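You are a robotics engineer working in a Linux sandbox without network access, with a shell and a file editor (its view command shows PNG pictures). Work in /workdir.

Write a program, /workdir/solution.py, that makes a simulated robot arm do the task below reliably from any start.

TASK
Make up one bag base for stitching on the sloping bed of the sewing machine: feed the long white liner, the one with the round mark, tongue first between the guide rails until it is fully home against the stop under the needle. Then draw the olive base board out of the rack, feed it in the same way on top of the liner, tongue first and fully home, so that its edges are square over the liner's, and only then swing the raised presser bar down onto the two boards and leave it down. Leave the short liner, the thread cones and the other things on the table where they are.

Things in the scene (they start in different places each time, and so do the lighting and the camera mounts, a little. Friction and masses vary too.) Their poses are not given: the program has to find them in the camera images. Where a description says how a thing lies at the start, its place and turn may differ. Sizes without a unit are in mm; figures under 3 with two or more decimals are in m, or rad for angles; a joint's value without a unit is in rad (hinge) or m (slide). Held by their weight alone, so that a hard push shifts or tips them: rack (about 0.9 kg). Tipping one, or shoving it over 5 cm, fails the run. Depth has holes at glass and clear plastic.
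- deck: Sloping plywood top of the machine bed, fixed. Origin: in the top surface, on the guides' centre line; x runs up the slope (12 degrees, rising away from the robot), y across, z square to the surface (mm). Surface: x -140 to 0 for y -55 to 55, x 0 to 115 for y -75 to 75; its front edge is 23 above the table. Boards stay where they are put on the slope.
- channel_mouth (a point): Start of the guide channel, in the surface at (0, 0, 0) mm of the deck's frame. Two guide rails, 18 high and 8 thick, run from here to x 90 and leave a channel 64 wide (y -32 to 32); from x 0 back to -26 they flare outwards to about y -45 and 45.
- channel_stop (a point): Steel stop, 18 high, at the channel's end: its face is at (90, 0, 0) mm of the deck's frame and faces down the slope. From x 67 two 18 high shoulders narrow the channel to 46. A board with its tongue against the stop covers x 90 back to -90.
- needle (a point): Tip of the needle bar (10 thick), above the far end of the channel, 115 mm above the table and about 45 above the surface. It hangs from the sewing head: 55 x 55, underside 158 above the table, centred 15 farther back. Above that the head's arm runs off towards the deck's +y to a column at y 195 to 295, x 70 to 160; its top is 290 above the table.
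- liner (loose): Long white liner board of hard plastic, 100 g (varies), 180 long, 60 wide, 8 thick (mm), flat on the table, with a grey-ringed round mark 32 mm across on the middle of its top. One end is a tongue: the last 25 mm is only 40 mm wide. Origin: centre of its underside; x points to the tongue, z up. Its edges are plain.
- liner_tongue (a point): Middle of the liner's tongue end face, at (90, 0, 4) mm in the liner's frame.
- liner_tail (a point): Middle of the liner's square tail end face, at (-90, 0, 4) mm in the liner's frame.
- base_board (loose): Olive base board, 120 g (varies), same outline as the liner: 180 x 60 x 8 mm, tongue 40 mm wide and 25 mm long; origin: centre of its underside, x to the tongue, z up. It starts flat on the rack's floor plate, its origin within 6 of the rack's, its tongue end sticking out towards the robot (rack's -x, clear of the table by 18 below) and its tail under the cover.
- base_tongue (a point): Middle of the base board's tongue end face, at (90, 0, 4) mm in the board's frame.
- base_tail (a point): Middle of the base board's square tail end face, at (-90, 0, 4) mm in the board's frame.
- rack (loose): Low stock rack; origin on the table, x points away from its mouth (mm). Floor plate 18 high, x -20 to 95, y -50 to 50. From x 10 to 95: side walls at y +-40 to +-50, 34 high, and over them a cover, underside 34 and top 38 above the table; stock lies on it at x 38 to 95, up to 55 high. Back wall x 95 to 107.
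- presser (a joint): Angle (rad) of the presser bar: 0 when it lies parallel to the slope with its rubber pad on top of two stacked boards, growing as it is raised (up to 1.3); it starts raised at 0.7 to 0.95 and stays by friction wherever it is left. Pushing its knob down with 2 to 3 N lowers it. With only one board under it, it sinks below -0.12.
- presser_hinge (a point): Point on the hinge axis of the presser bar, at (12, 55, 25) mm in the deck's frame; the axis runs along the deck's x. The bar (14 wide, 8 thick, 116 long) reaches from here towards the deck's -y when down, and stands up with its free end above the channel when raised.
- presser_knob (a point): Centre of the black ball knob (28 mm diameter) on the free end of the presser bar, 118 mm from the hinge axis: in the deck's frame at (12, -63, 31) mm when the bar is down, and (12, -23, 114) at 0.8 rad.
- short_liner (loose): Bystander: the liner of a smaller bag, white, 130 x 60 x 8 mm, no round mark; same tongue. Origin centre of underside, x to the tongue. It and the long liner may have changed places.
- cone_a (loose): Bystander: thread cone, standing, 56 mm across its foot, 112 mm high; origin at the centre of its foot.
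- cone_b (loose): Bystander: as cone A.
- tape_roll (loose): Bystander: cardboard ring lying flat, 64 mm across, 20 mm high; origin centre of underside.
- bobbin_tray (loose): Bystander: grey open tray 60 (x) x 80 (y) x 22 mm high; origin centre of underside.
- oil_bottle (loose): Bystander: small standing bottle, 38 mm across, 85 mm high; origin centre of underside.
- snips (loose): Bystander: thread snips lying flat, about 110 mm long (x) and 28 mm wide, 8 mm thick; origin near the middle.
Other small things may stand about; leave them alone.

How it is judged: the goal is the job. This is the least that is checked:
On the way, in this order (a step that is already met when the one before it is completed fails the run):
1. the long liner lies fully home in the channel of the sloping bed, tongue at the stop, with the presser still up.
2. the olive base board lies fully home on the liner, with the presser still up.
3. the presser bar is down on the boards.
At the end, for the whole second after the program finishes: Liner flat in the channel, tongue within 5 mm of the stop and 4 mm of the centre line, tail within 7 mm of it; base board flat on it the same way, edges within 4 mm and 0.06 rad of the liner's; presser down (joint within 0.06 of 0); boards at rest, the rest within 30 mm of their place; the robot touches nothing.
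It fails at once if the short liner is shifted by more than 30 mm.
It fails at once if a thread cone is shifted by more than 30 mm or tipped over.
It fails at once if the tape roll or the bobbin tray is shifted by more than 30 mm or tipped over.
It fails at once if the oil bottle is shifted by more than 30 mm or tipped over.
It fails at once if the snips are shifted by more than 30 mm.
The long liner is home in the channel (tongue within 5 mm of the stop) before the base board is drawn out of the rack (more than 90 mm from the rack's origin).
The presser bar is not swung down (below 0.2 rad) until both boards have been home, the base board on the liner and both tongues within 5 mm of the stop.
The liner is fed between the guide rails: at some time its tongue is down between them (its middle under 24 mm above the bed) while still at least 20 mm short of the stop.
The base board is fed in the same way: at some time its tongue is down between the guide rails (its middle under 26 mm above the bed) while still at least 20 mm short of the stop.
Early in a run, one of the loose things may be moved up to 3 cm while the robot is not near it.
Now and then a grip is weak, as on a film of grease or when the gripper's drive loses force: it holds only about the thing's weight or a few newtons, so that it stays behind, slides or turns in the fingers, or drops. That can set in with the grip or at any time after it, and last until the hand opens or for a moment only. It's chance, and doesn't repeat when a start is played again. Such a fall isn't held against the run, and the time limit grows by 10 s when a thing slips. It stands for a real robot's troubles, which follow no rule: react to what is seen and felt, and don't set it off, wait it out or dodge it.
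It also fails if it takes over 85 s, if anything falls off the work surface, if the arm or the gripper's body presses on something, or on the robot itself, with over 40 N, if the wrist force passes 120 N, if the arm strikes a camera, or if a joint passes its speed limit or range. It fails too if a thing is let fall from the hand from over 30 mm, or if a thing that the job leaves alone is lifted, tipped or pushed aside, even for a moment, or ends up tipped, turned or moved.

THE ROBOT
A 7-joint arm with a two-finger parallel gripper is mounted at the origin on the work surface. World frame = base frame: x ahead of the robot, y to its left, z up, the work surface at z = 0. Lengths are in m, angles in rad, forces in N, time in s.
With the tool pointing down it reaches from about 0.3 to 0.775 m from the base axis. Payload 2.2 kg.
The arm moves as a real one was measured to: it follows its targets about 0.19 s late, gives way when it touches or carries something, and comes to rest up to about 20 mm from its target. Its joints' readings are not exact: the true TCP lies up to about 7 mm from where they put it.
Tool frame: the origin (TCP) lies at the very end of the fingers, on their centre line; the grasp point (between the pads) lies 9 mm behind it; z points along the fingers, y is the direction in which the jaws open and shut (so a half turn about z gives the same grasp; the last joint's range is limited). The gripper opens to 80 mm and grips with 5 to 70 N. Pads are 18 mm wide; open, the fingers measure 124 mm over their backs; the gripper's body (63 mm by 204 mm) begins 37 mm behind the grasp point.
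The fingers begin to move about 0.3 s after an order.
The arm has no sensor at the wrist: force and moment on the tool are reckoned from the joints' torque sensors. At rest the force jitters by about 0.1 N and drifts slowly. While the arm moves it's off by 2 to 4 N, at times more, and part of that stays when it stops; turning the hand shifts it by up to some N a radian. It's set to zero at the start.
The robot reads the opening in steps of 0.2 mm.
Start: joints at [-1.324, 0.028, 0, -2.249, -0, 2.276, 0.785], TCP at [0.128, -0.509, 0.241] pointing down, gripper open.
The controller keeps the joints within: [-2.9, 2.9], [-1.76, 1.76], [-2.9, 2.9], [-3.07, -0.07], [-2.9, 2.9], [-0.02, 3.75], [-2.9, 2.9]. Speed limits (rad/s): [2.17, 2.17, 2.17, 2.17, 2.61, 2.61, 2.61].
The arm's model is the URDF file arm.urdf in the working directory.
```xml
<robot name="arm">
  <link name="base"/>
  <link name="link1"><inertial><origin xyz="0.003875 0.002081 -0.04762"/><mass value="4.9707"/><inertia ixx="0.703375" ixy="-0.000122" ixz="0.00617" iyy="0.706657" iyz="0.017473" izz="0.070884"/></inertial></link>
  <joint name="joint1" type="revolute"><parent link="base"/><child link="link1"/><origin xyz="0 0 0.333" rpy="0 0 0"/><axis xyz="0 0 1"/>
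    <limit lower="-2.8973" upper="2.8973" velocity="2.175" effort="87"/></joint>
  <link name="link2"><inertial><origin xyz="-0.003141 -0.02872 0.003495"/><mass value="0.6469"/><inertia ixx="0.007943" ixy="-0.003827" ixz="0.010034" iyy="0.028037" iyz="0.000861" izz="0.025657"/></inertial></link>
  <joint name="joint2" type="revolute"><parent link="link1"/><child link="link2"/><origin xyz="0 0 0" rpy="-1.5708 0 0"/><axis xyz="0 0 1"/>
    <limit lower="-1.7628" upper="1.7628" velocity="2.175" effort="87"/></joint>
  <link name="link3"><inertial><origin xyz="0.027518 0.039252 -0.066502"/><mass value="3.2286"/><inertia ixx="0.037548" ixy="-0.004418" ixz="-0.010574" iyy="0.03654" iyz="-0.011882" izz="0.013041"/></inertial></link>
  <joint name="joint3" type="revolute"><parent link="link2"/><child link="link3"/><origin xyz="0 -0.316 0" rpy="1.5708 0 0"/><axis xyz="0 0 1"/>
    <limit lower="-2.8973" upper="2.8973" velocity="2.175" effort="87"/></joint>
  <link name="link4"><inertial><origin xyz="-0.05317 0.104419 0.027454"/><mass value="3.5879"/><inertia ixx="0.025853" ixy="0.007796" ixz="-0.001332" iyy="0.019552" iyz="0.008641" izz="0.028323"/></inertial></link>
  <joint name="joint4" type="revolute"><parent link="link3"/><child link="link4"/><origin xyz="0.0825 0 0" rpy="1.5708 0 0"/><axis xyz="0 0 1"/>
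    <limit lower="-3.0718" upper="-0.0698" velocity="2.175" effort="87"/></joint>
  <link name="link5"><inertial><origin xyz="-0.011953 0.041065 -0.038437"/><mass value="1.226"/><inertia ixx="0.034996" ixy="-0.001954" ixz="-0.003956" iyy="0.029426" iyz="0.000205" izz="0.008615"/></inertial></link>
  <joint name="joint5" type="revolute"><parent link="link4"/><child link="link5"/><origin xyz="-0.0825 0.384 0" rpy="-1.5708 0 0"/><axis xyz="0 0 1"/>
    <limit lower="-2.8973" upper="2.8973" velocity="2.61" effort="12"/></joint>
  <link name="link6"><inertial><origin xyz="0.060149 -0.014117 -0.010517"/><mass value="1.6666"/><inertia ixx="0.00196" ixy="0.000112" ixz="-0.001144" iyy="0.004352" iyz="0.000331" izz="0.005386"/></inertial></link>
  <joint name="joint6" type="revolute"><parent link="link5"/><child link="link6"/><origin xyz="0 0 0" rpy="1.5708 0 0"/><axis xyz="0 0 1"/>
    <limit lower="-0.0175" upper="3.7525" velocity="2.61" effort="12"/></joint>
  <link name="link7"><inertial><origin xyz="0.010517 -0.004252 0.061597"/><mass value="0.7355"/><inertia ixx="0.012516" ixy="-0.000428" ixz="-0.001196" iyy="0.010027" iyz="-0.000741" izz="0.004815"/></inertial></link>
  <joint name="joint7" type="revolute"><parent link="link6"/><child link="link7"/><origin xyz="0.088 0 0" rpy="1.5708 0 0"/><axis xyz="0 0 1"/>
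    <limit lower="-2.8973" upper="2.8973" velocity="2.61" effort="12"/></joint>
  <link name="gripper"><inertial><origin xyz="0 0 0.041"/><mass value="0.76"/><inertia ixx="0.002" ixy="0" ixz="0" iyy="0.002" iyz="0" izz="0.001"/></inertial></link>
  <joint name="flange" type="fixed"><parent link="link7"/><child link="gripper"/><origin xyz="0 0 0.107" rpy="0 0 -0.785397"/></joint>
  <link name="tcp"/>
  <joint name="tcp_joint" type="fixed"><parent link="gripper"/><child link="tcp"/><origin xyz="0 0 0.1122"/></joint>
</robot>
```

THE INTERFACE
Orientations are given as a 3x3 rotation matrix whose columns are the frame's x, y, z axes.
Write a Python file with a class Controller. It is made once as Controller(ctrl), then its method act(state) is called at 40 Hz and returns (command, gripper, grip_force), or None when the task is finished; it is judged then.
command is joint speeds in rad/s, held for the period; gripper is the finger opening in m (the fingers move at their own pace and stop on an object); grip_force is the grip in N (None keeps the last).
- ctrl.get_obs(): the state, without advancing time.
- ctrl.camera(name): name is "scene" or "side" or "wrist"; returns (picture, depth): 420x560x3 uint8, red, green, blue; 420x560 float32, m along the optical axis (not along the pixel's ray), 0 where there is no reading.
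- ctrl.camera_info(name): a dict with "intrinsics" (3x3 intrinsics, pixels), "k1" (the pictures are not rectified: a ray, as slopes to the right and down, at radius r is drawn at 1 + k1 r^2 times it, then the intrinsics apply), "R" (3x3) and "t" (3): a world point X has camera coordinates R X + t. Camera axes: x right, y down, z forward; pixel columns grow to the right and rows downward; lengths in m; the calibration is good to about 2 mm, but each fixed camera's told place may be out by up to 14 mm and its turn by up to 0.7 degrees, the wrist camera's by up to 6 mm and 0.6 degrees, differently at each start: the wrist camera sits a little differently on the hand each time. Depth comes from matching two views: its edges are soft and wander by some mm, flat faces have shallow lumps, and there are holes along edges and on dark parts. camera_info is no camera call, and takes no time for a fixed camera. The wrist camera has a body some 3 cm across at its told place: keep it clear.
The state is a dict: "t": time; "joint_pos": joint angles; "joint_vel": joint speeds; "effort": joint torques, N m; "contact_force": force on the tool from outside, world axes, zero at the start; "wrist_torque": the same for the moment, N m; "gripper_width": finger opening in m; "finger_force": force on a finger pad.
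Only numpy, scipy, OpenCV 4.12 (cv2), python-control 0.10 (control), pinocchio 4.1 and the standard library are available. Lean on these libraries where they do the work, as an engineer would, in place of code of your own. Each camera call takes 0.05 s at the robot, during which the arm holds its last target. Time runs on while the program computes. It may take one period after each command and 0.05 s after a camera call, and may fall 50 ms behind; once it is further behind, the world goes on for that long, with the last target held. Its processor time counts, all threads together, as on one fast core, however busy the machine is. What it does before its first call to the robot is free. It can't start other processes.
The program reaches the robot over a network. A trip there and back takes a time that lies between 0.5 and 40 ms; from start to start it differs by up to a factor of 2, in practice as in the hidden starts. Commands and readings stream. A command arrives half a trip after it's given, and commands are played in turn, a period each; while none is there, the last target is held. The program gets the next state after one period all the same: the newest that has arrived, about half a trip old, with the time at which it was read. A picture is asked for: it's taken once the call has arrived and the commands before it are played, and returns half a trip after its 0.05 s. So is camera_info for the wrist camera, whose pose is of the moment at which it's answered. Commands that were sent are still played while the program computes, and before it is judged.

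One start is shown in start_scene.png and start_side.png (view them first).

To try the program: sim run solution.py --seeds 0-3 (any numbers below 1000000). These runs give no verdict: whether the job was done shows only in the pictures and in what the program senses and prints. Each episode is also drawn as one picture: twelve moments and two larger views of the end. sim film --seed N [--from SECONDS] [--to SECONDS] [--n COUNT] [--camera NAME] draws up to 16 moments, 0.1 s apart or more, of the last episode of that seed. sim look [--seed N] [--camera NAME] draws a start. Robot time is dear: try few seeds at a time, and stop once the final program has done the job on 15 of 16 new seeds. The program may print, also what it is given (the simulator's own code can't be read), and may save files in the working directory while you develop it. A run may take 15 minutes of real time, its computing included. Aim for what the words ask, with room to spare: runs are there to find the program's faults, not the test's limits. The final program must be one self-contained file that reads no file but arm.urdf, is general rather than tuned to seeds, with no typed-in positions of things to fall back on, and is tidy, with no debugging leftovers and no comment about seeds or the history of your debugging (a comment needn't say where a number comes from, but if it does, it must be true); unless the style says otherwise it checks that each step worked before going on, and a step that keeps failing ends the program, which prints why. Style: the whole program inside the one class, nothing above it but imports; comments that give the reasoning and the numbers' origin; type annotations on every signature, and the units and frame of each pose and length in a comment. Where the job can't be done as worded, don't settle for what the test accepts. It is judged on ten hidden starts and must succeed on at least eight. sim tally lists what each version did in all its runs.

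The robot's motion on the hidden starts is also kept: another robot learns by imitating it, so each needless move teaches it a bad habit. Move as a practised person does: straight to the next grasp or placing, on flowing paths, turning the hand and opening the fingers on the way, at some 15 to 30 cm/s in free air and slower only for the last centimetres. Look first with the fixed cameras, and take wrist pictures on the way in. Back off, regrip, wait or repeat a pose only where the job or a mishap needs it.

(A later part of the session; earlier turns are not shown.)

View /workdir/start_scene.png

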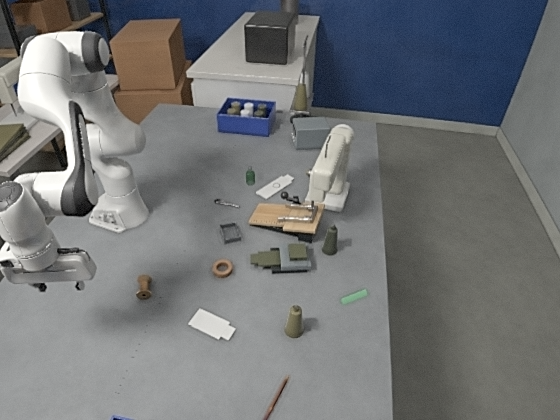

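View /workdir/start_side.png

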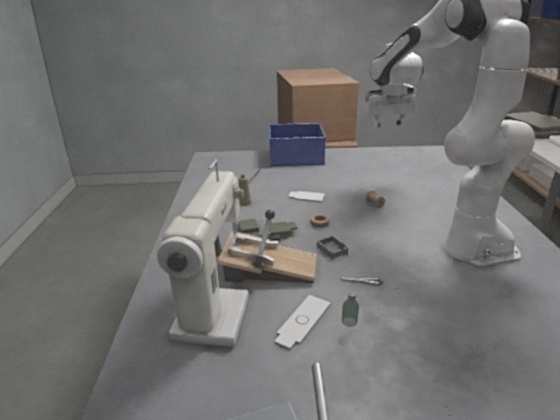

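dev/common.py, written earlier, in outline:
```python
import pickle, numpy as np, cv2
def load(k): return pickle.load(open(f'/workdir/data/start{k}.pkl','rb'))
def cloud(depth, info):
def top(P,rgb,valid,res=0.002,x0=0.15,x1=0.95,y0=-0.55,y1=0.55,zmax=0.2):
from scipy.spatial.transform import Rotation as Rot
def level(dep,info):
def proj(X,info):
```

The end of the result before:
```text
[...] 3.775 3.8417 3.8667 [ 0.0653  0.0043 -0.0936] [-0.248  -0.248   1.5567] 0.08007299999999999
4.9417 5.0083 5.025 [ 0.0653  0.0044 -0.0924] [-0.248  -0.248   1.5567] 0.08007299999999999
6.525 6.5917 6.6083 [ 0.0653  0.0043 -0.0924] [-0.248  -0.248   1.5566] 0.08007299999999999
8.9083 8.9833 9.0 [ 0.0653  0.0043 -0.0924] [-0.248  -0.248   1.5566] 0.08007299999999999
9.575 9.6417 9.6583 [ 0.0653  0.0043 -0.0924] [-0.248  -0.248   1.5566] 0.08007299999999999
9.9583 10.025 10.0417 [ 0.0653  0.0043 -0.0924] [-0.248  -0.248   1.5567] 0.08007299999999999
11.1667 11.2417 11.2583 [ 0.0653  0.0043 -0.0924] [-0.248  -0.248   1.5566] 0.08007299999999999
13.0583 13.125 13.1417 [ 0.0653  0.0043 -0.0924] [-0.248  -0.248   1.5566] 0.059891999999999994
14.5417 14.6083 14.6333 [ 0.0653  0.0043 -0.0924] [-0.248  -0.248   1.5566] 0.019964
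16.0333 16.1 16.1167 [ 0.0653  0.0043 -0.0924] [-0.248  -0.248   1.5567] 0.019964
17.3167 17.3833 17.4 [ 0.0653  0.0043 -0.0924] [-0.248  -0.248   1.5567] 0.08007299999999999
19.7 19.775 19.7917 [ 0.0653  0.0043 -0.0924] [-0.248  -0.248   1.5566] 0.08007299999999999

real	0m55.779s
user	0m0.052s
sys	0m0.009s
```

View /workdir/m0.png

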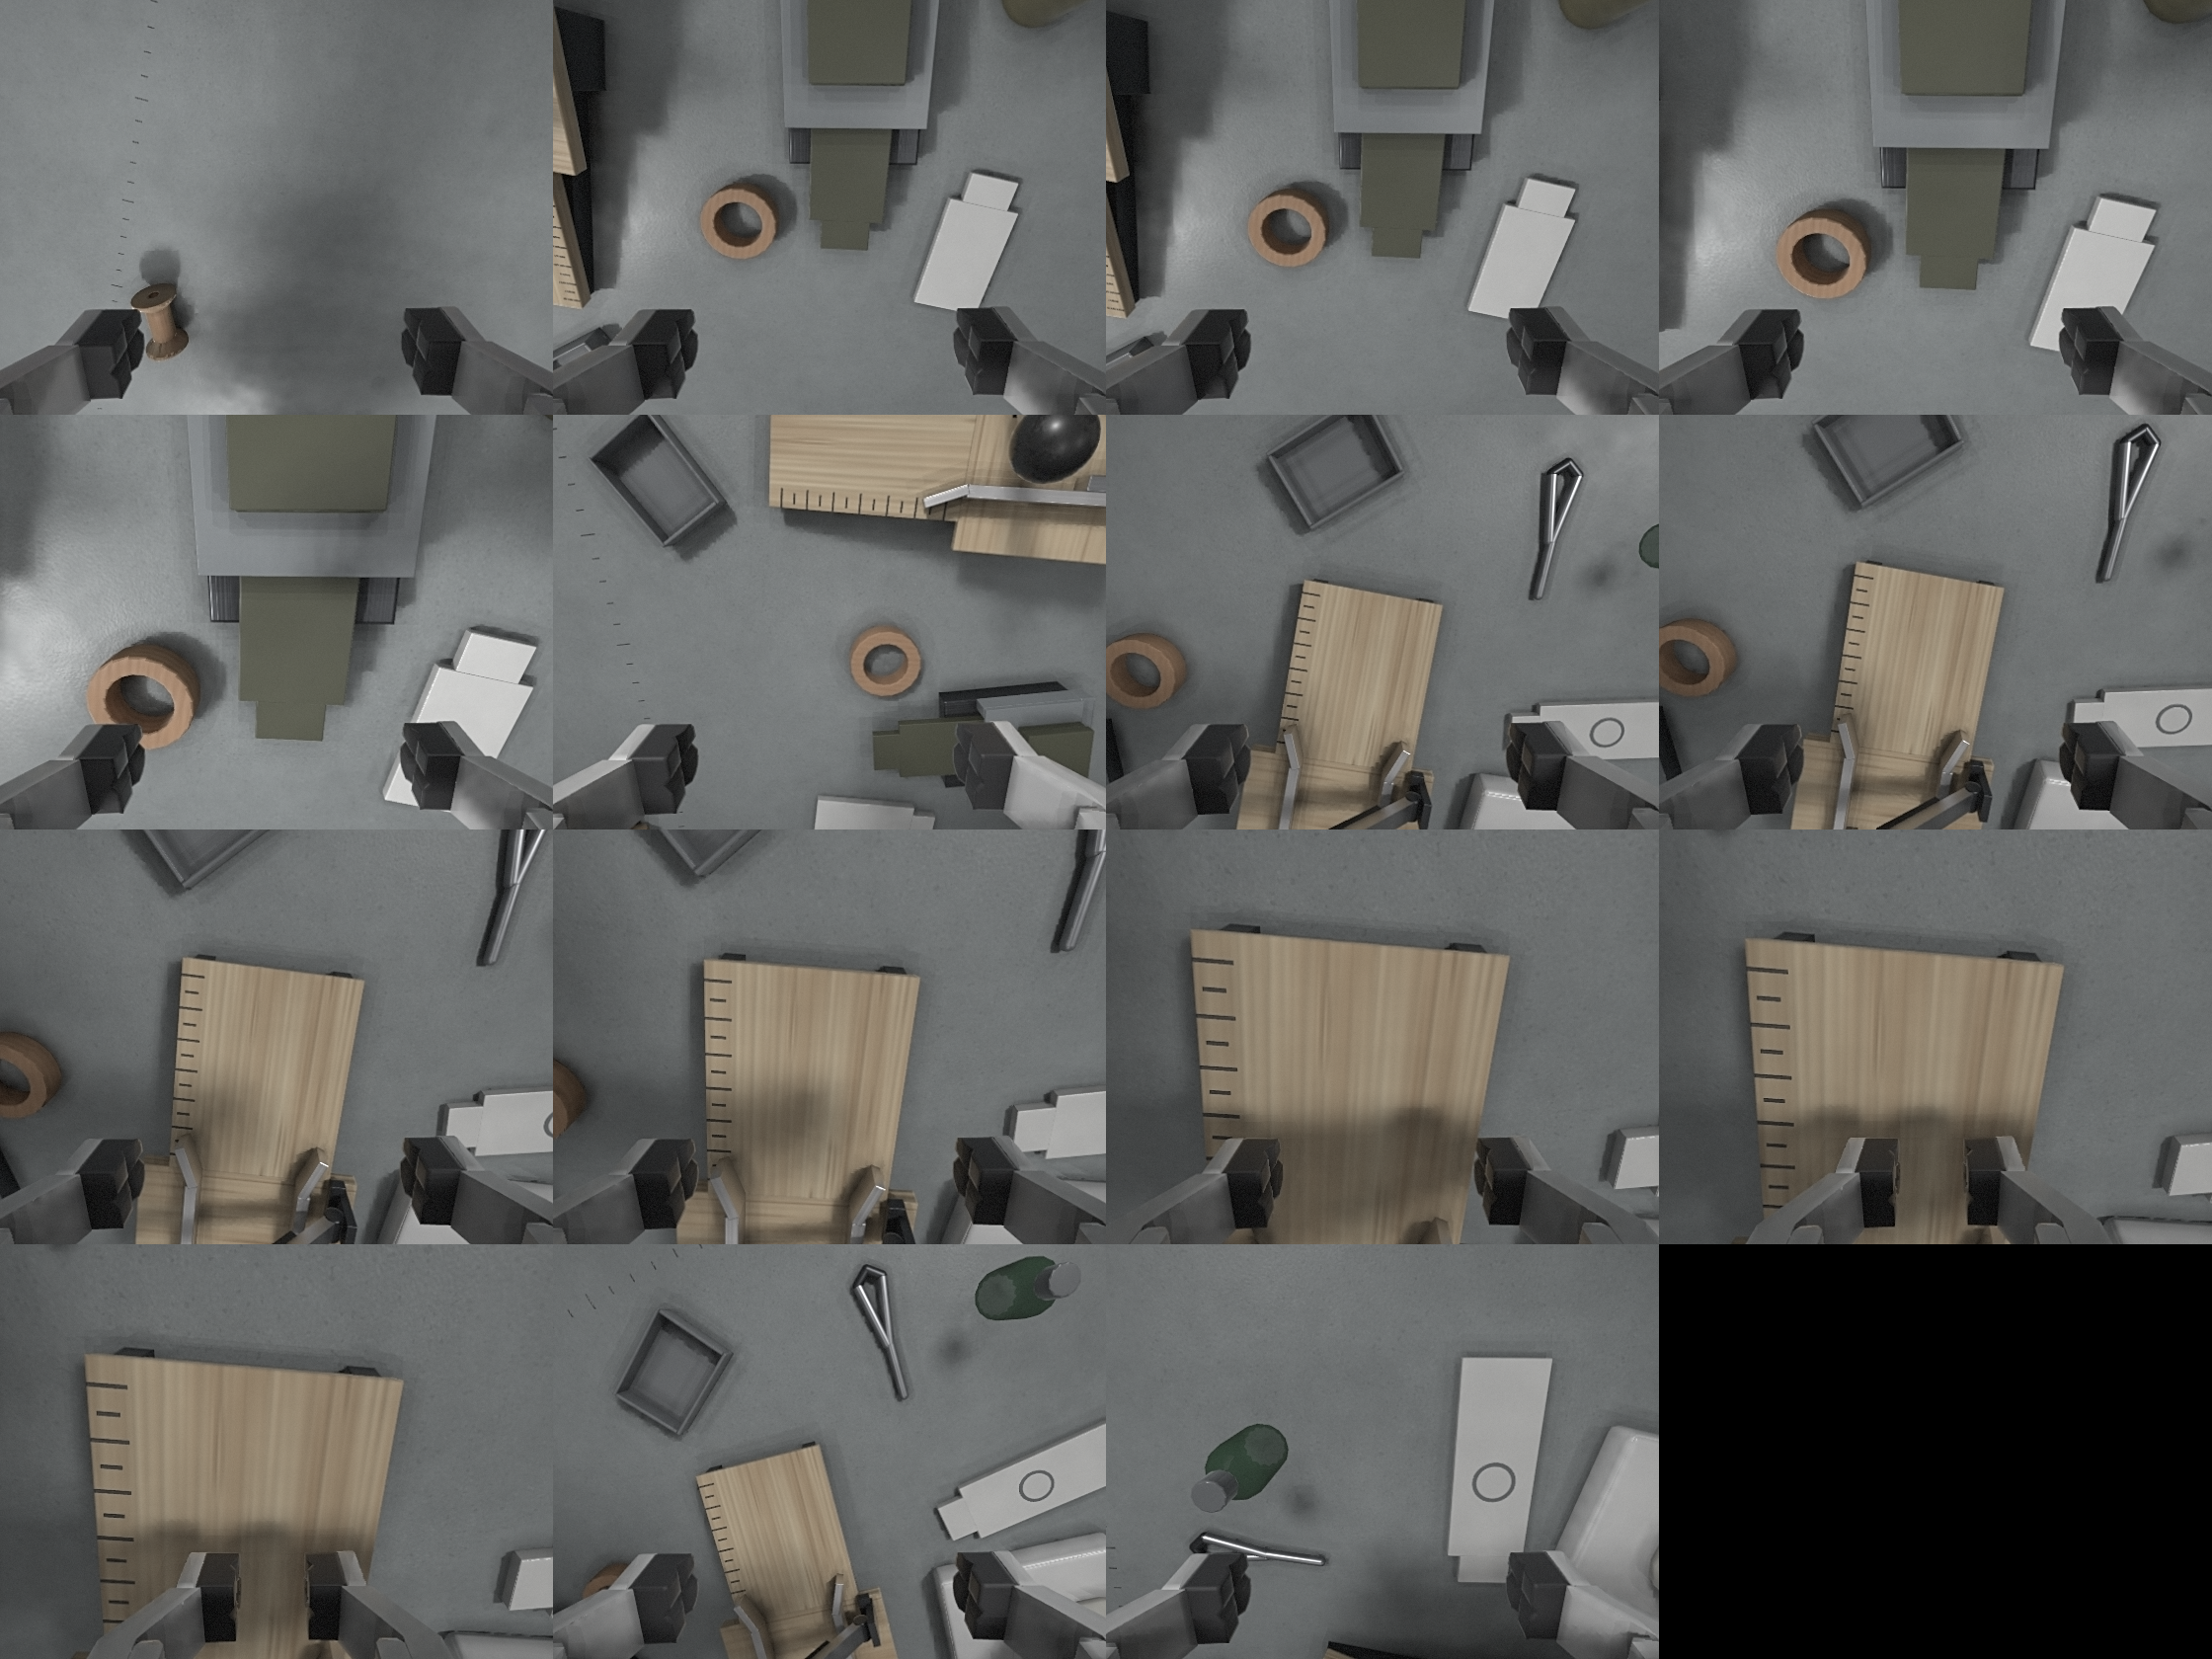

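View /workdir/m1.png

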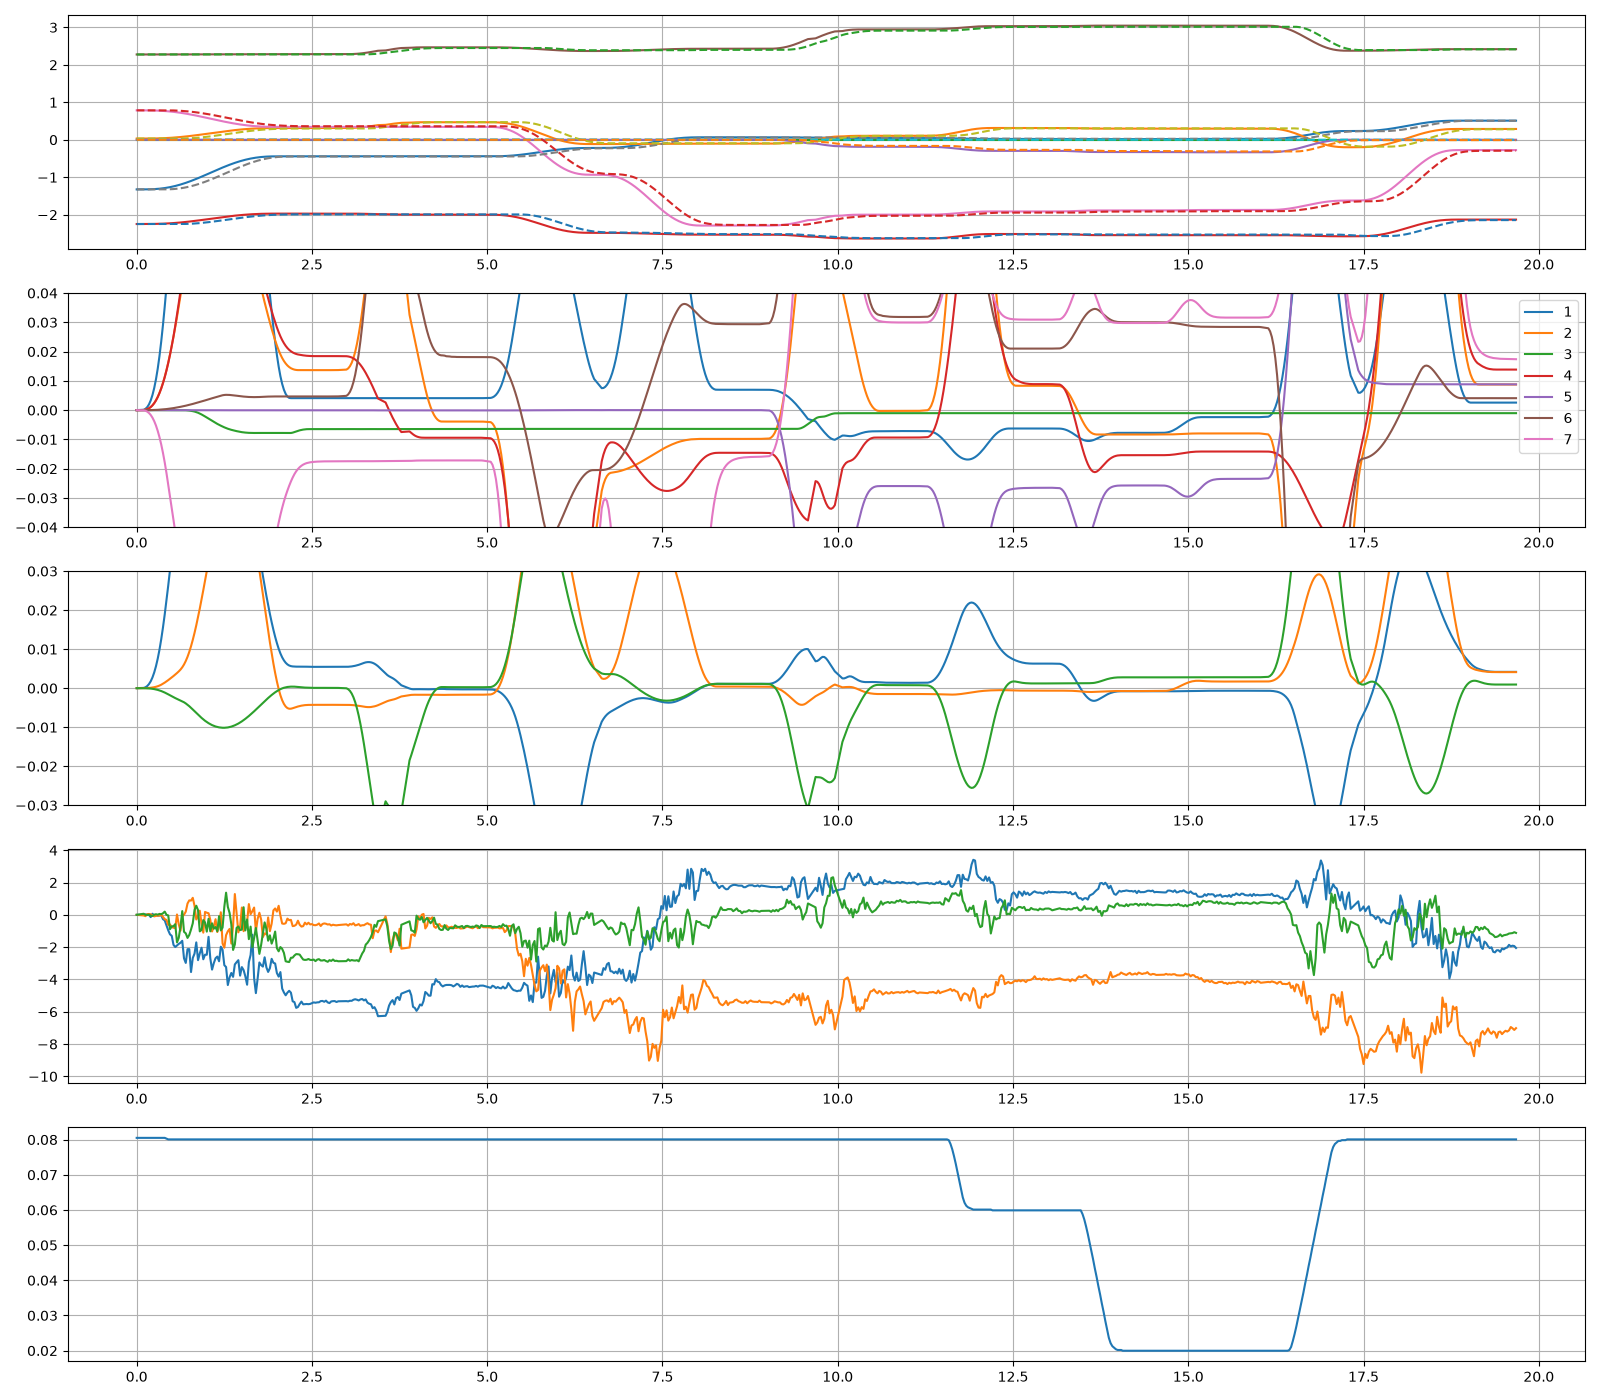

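```bash
cd /workdir/dev; cat > ident.py <<'E'
from common import *
import pinocchio as pin
from scipy.signal import savgol_filter
from scipy.optimize import least_squares
np.set_printoptions(precision=3,suppress=True,linewidth=150)
log,pics=pickle.load(open('../data/ex0.pkl','rb'))
m=pin.buildModelFromUrdf('../arm.urdf');d=m.createData();f=m.getFrameId('tcp')
t=np.array([s['t'] for s,q in log]);Q=np.array([s['joint_pos'] for s,q in log]);V=np.array([s['joint_vel'] for s,q in log]);U=np.array([q for s,q in log])
print(np.unique(np.diff(t).round(3),return_counts=True))
A=np.gradient(V,t+np.arange(len(t))*1e-6,axis=0)
tau=np.array([pin.rnea(m,d,q,v,a)-pin.computeGeneralizedGravity(m,d,q).copy() for q,v,a in zip(Q,V,A)])
for fr in ('tcp','gripper'):
 J=np.array([pin.computeFrameJacobian(m,d,q,m.getFrameId(fr),pin.LOCAL_WORLD_ALIGNED).copy() for q in Q])
 JL=np.einsum('nai,naj->nij',J[:,:3],J[:,:3]);JR=np.einsum('nai,naj->nij',J[:,3:],J[:,3:])
 mv=abs(V)>0.015
 Kq0=np.array([40,30,50,25,35,25,10.]);Dq0=np.array([4,6,5,5,3,2,1.])
 def res(x):
    dl=x[0];E=np.stack([np.interp(t-dl,t,U[:,j]) for j in range(7)],1)-Q
    r=Kq0*E+np.einsum('nij,nj->ni',x[1]*JL+x[2]*JR,E)-x[5:12]*V-np.einsum('nij,nj->ni',x[3]*JL+x[4]*JR,V)-tau-x[12:19]*np.sign(V)-x[19]*A
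    return r[mv]
 s=least_squares(res,np.r_[0.06,400,15,37,2,Dq0,np.ones(7)*.5,0.1],loss='soft_l1',f_scale=0.2)
 print(fr,s.x[:5],s.x[5:12],s.x[12:],np.median(abs(s.fun)))
# per joint simple fit
for j in range(7):
    k=mv[:,j]
    if k.sum()<10: continue
    X=np.c_[V[k,j],np.sign(V[k,j]),A[k,j]];w=np.linalg.lstsq(X,(U-Q)[k,j],rcond=None)[0];print(j,w,np.std(X@w-(U-Q)[k,j]))
E
python3 ident.py; cat > v4.py <<'E'
from common import *
import matplotlib.cm as cm
log,pics=pickle.load(open('../data/ex0.pkl','rb'))
o=[]
for k in (4,6,9,10,13,14):
    rgb,dep,info=pics[k][:3];P=cloud(dep,info)
    hc=(cm.turbo(np.clip((P[...,2]+0.01)/0.07,0,1))[...,:3]*255).astype(np.uint8);hc[dep==0]=0;o.append(hc)
    z=P[...,2][(dep>0)&(abs(P[...,2])<0.012)];print(k,np.median(z),z.std(),dep[dep>0].min())
cv2.imwrite('../m0.png',np.vstack([np.hstack(o[:3]),np.hstack(o[3:])])[...,::-1])
cv2.imwrite('../m1.png',np.vstack([cv2.resize(load(k)['wrist'][0][280:],None,fx=3,fy=3,interpolation=cv2.INTER_CUBIC) for k in (0,1,6)])[...,::-1]*1)
E
python3 v4.py
```

View /workdir/m0.png

View /workdir/m1.png

```text
(array([0.025, 0.1  , 0.108, 0.117]), array([725,   1,   8,   5]))
tcp [  0.073 167.078   3.807  21.352   0.7  ] [  5.718   7.422 391.299   7.71    4.089   3.339   1.413] [ 0.599  0.183 -6.159  0.336  0.903  0.843  0.298  0.101] 0.12406399101622417
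gripper [  0.089 237.038   4.484  27.336   0.737] [  5.267   7.909 219.689   6.716   3.524   2.96    1.263] [ 0.653  0.227 -3.295  0.453  0.882  0.697  0.305  0.076] 0.10840705356728861
0 [0.204 0.01  0.026] 0.003448006534216263
1 [0.25  0.018 0.038] 0.011799403558370225
3 [0.274 0.013 0.037] 0.009967599842448372
4 [0.168 0.028 0.015] 0.006468899554861608
5 [0.206 0.025 0.019] 0.016809644396586634
6 [0.217 0.028 0.02 ] 0.007522827182226962
4 0.005231555257079006 0.0011632889324420285 0.06557649
6 0.004792634948065674 0.003053907988474994 0.06467934
9 0.005375509585912405 0.0016689220976841175 0.0651568
10 0.004917050691769704 0.0012983802239326739 0.065265216
13 0.00851031138598279 0.0016399376700790334 0.06554203
14 0.005112426792851328 0.0013231421042055342 0.064791545
```

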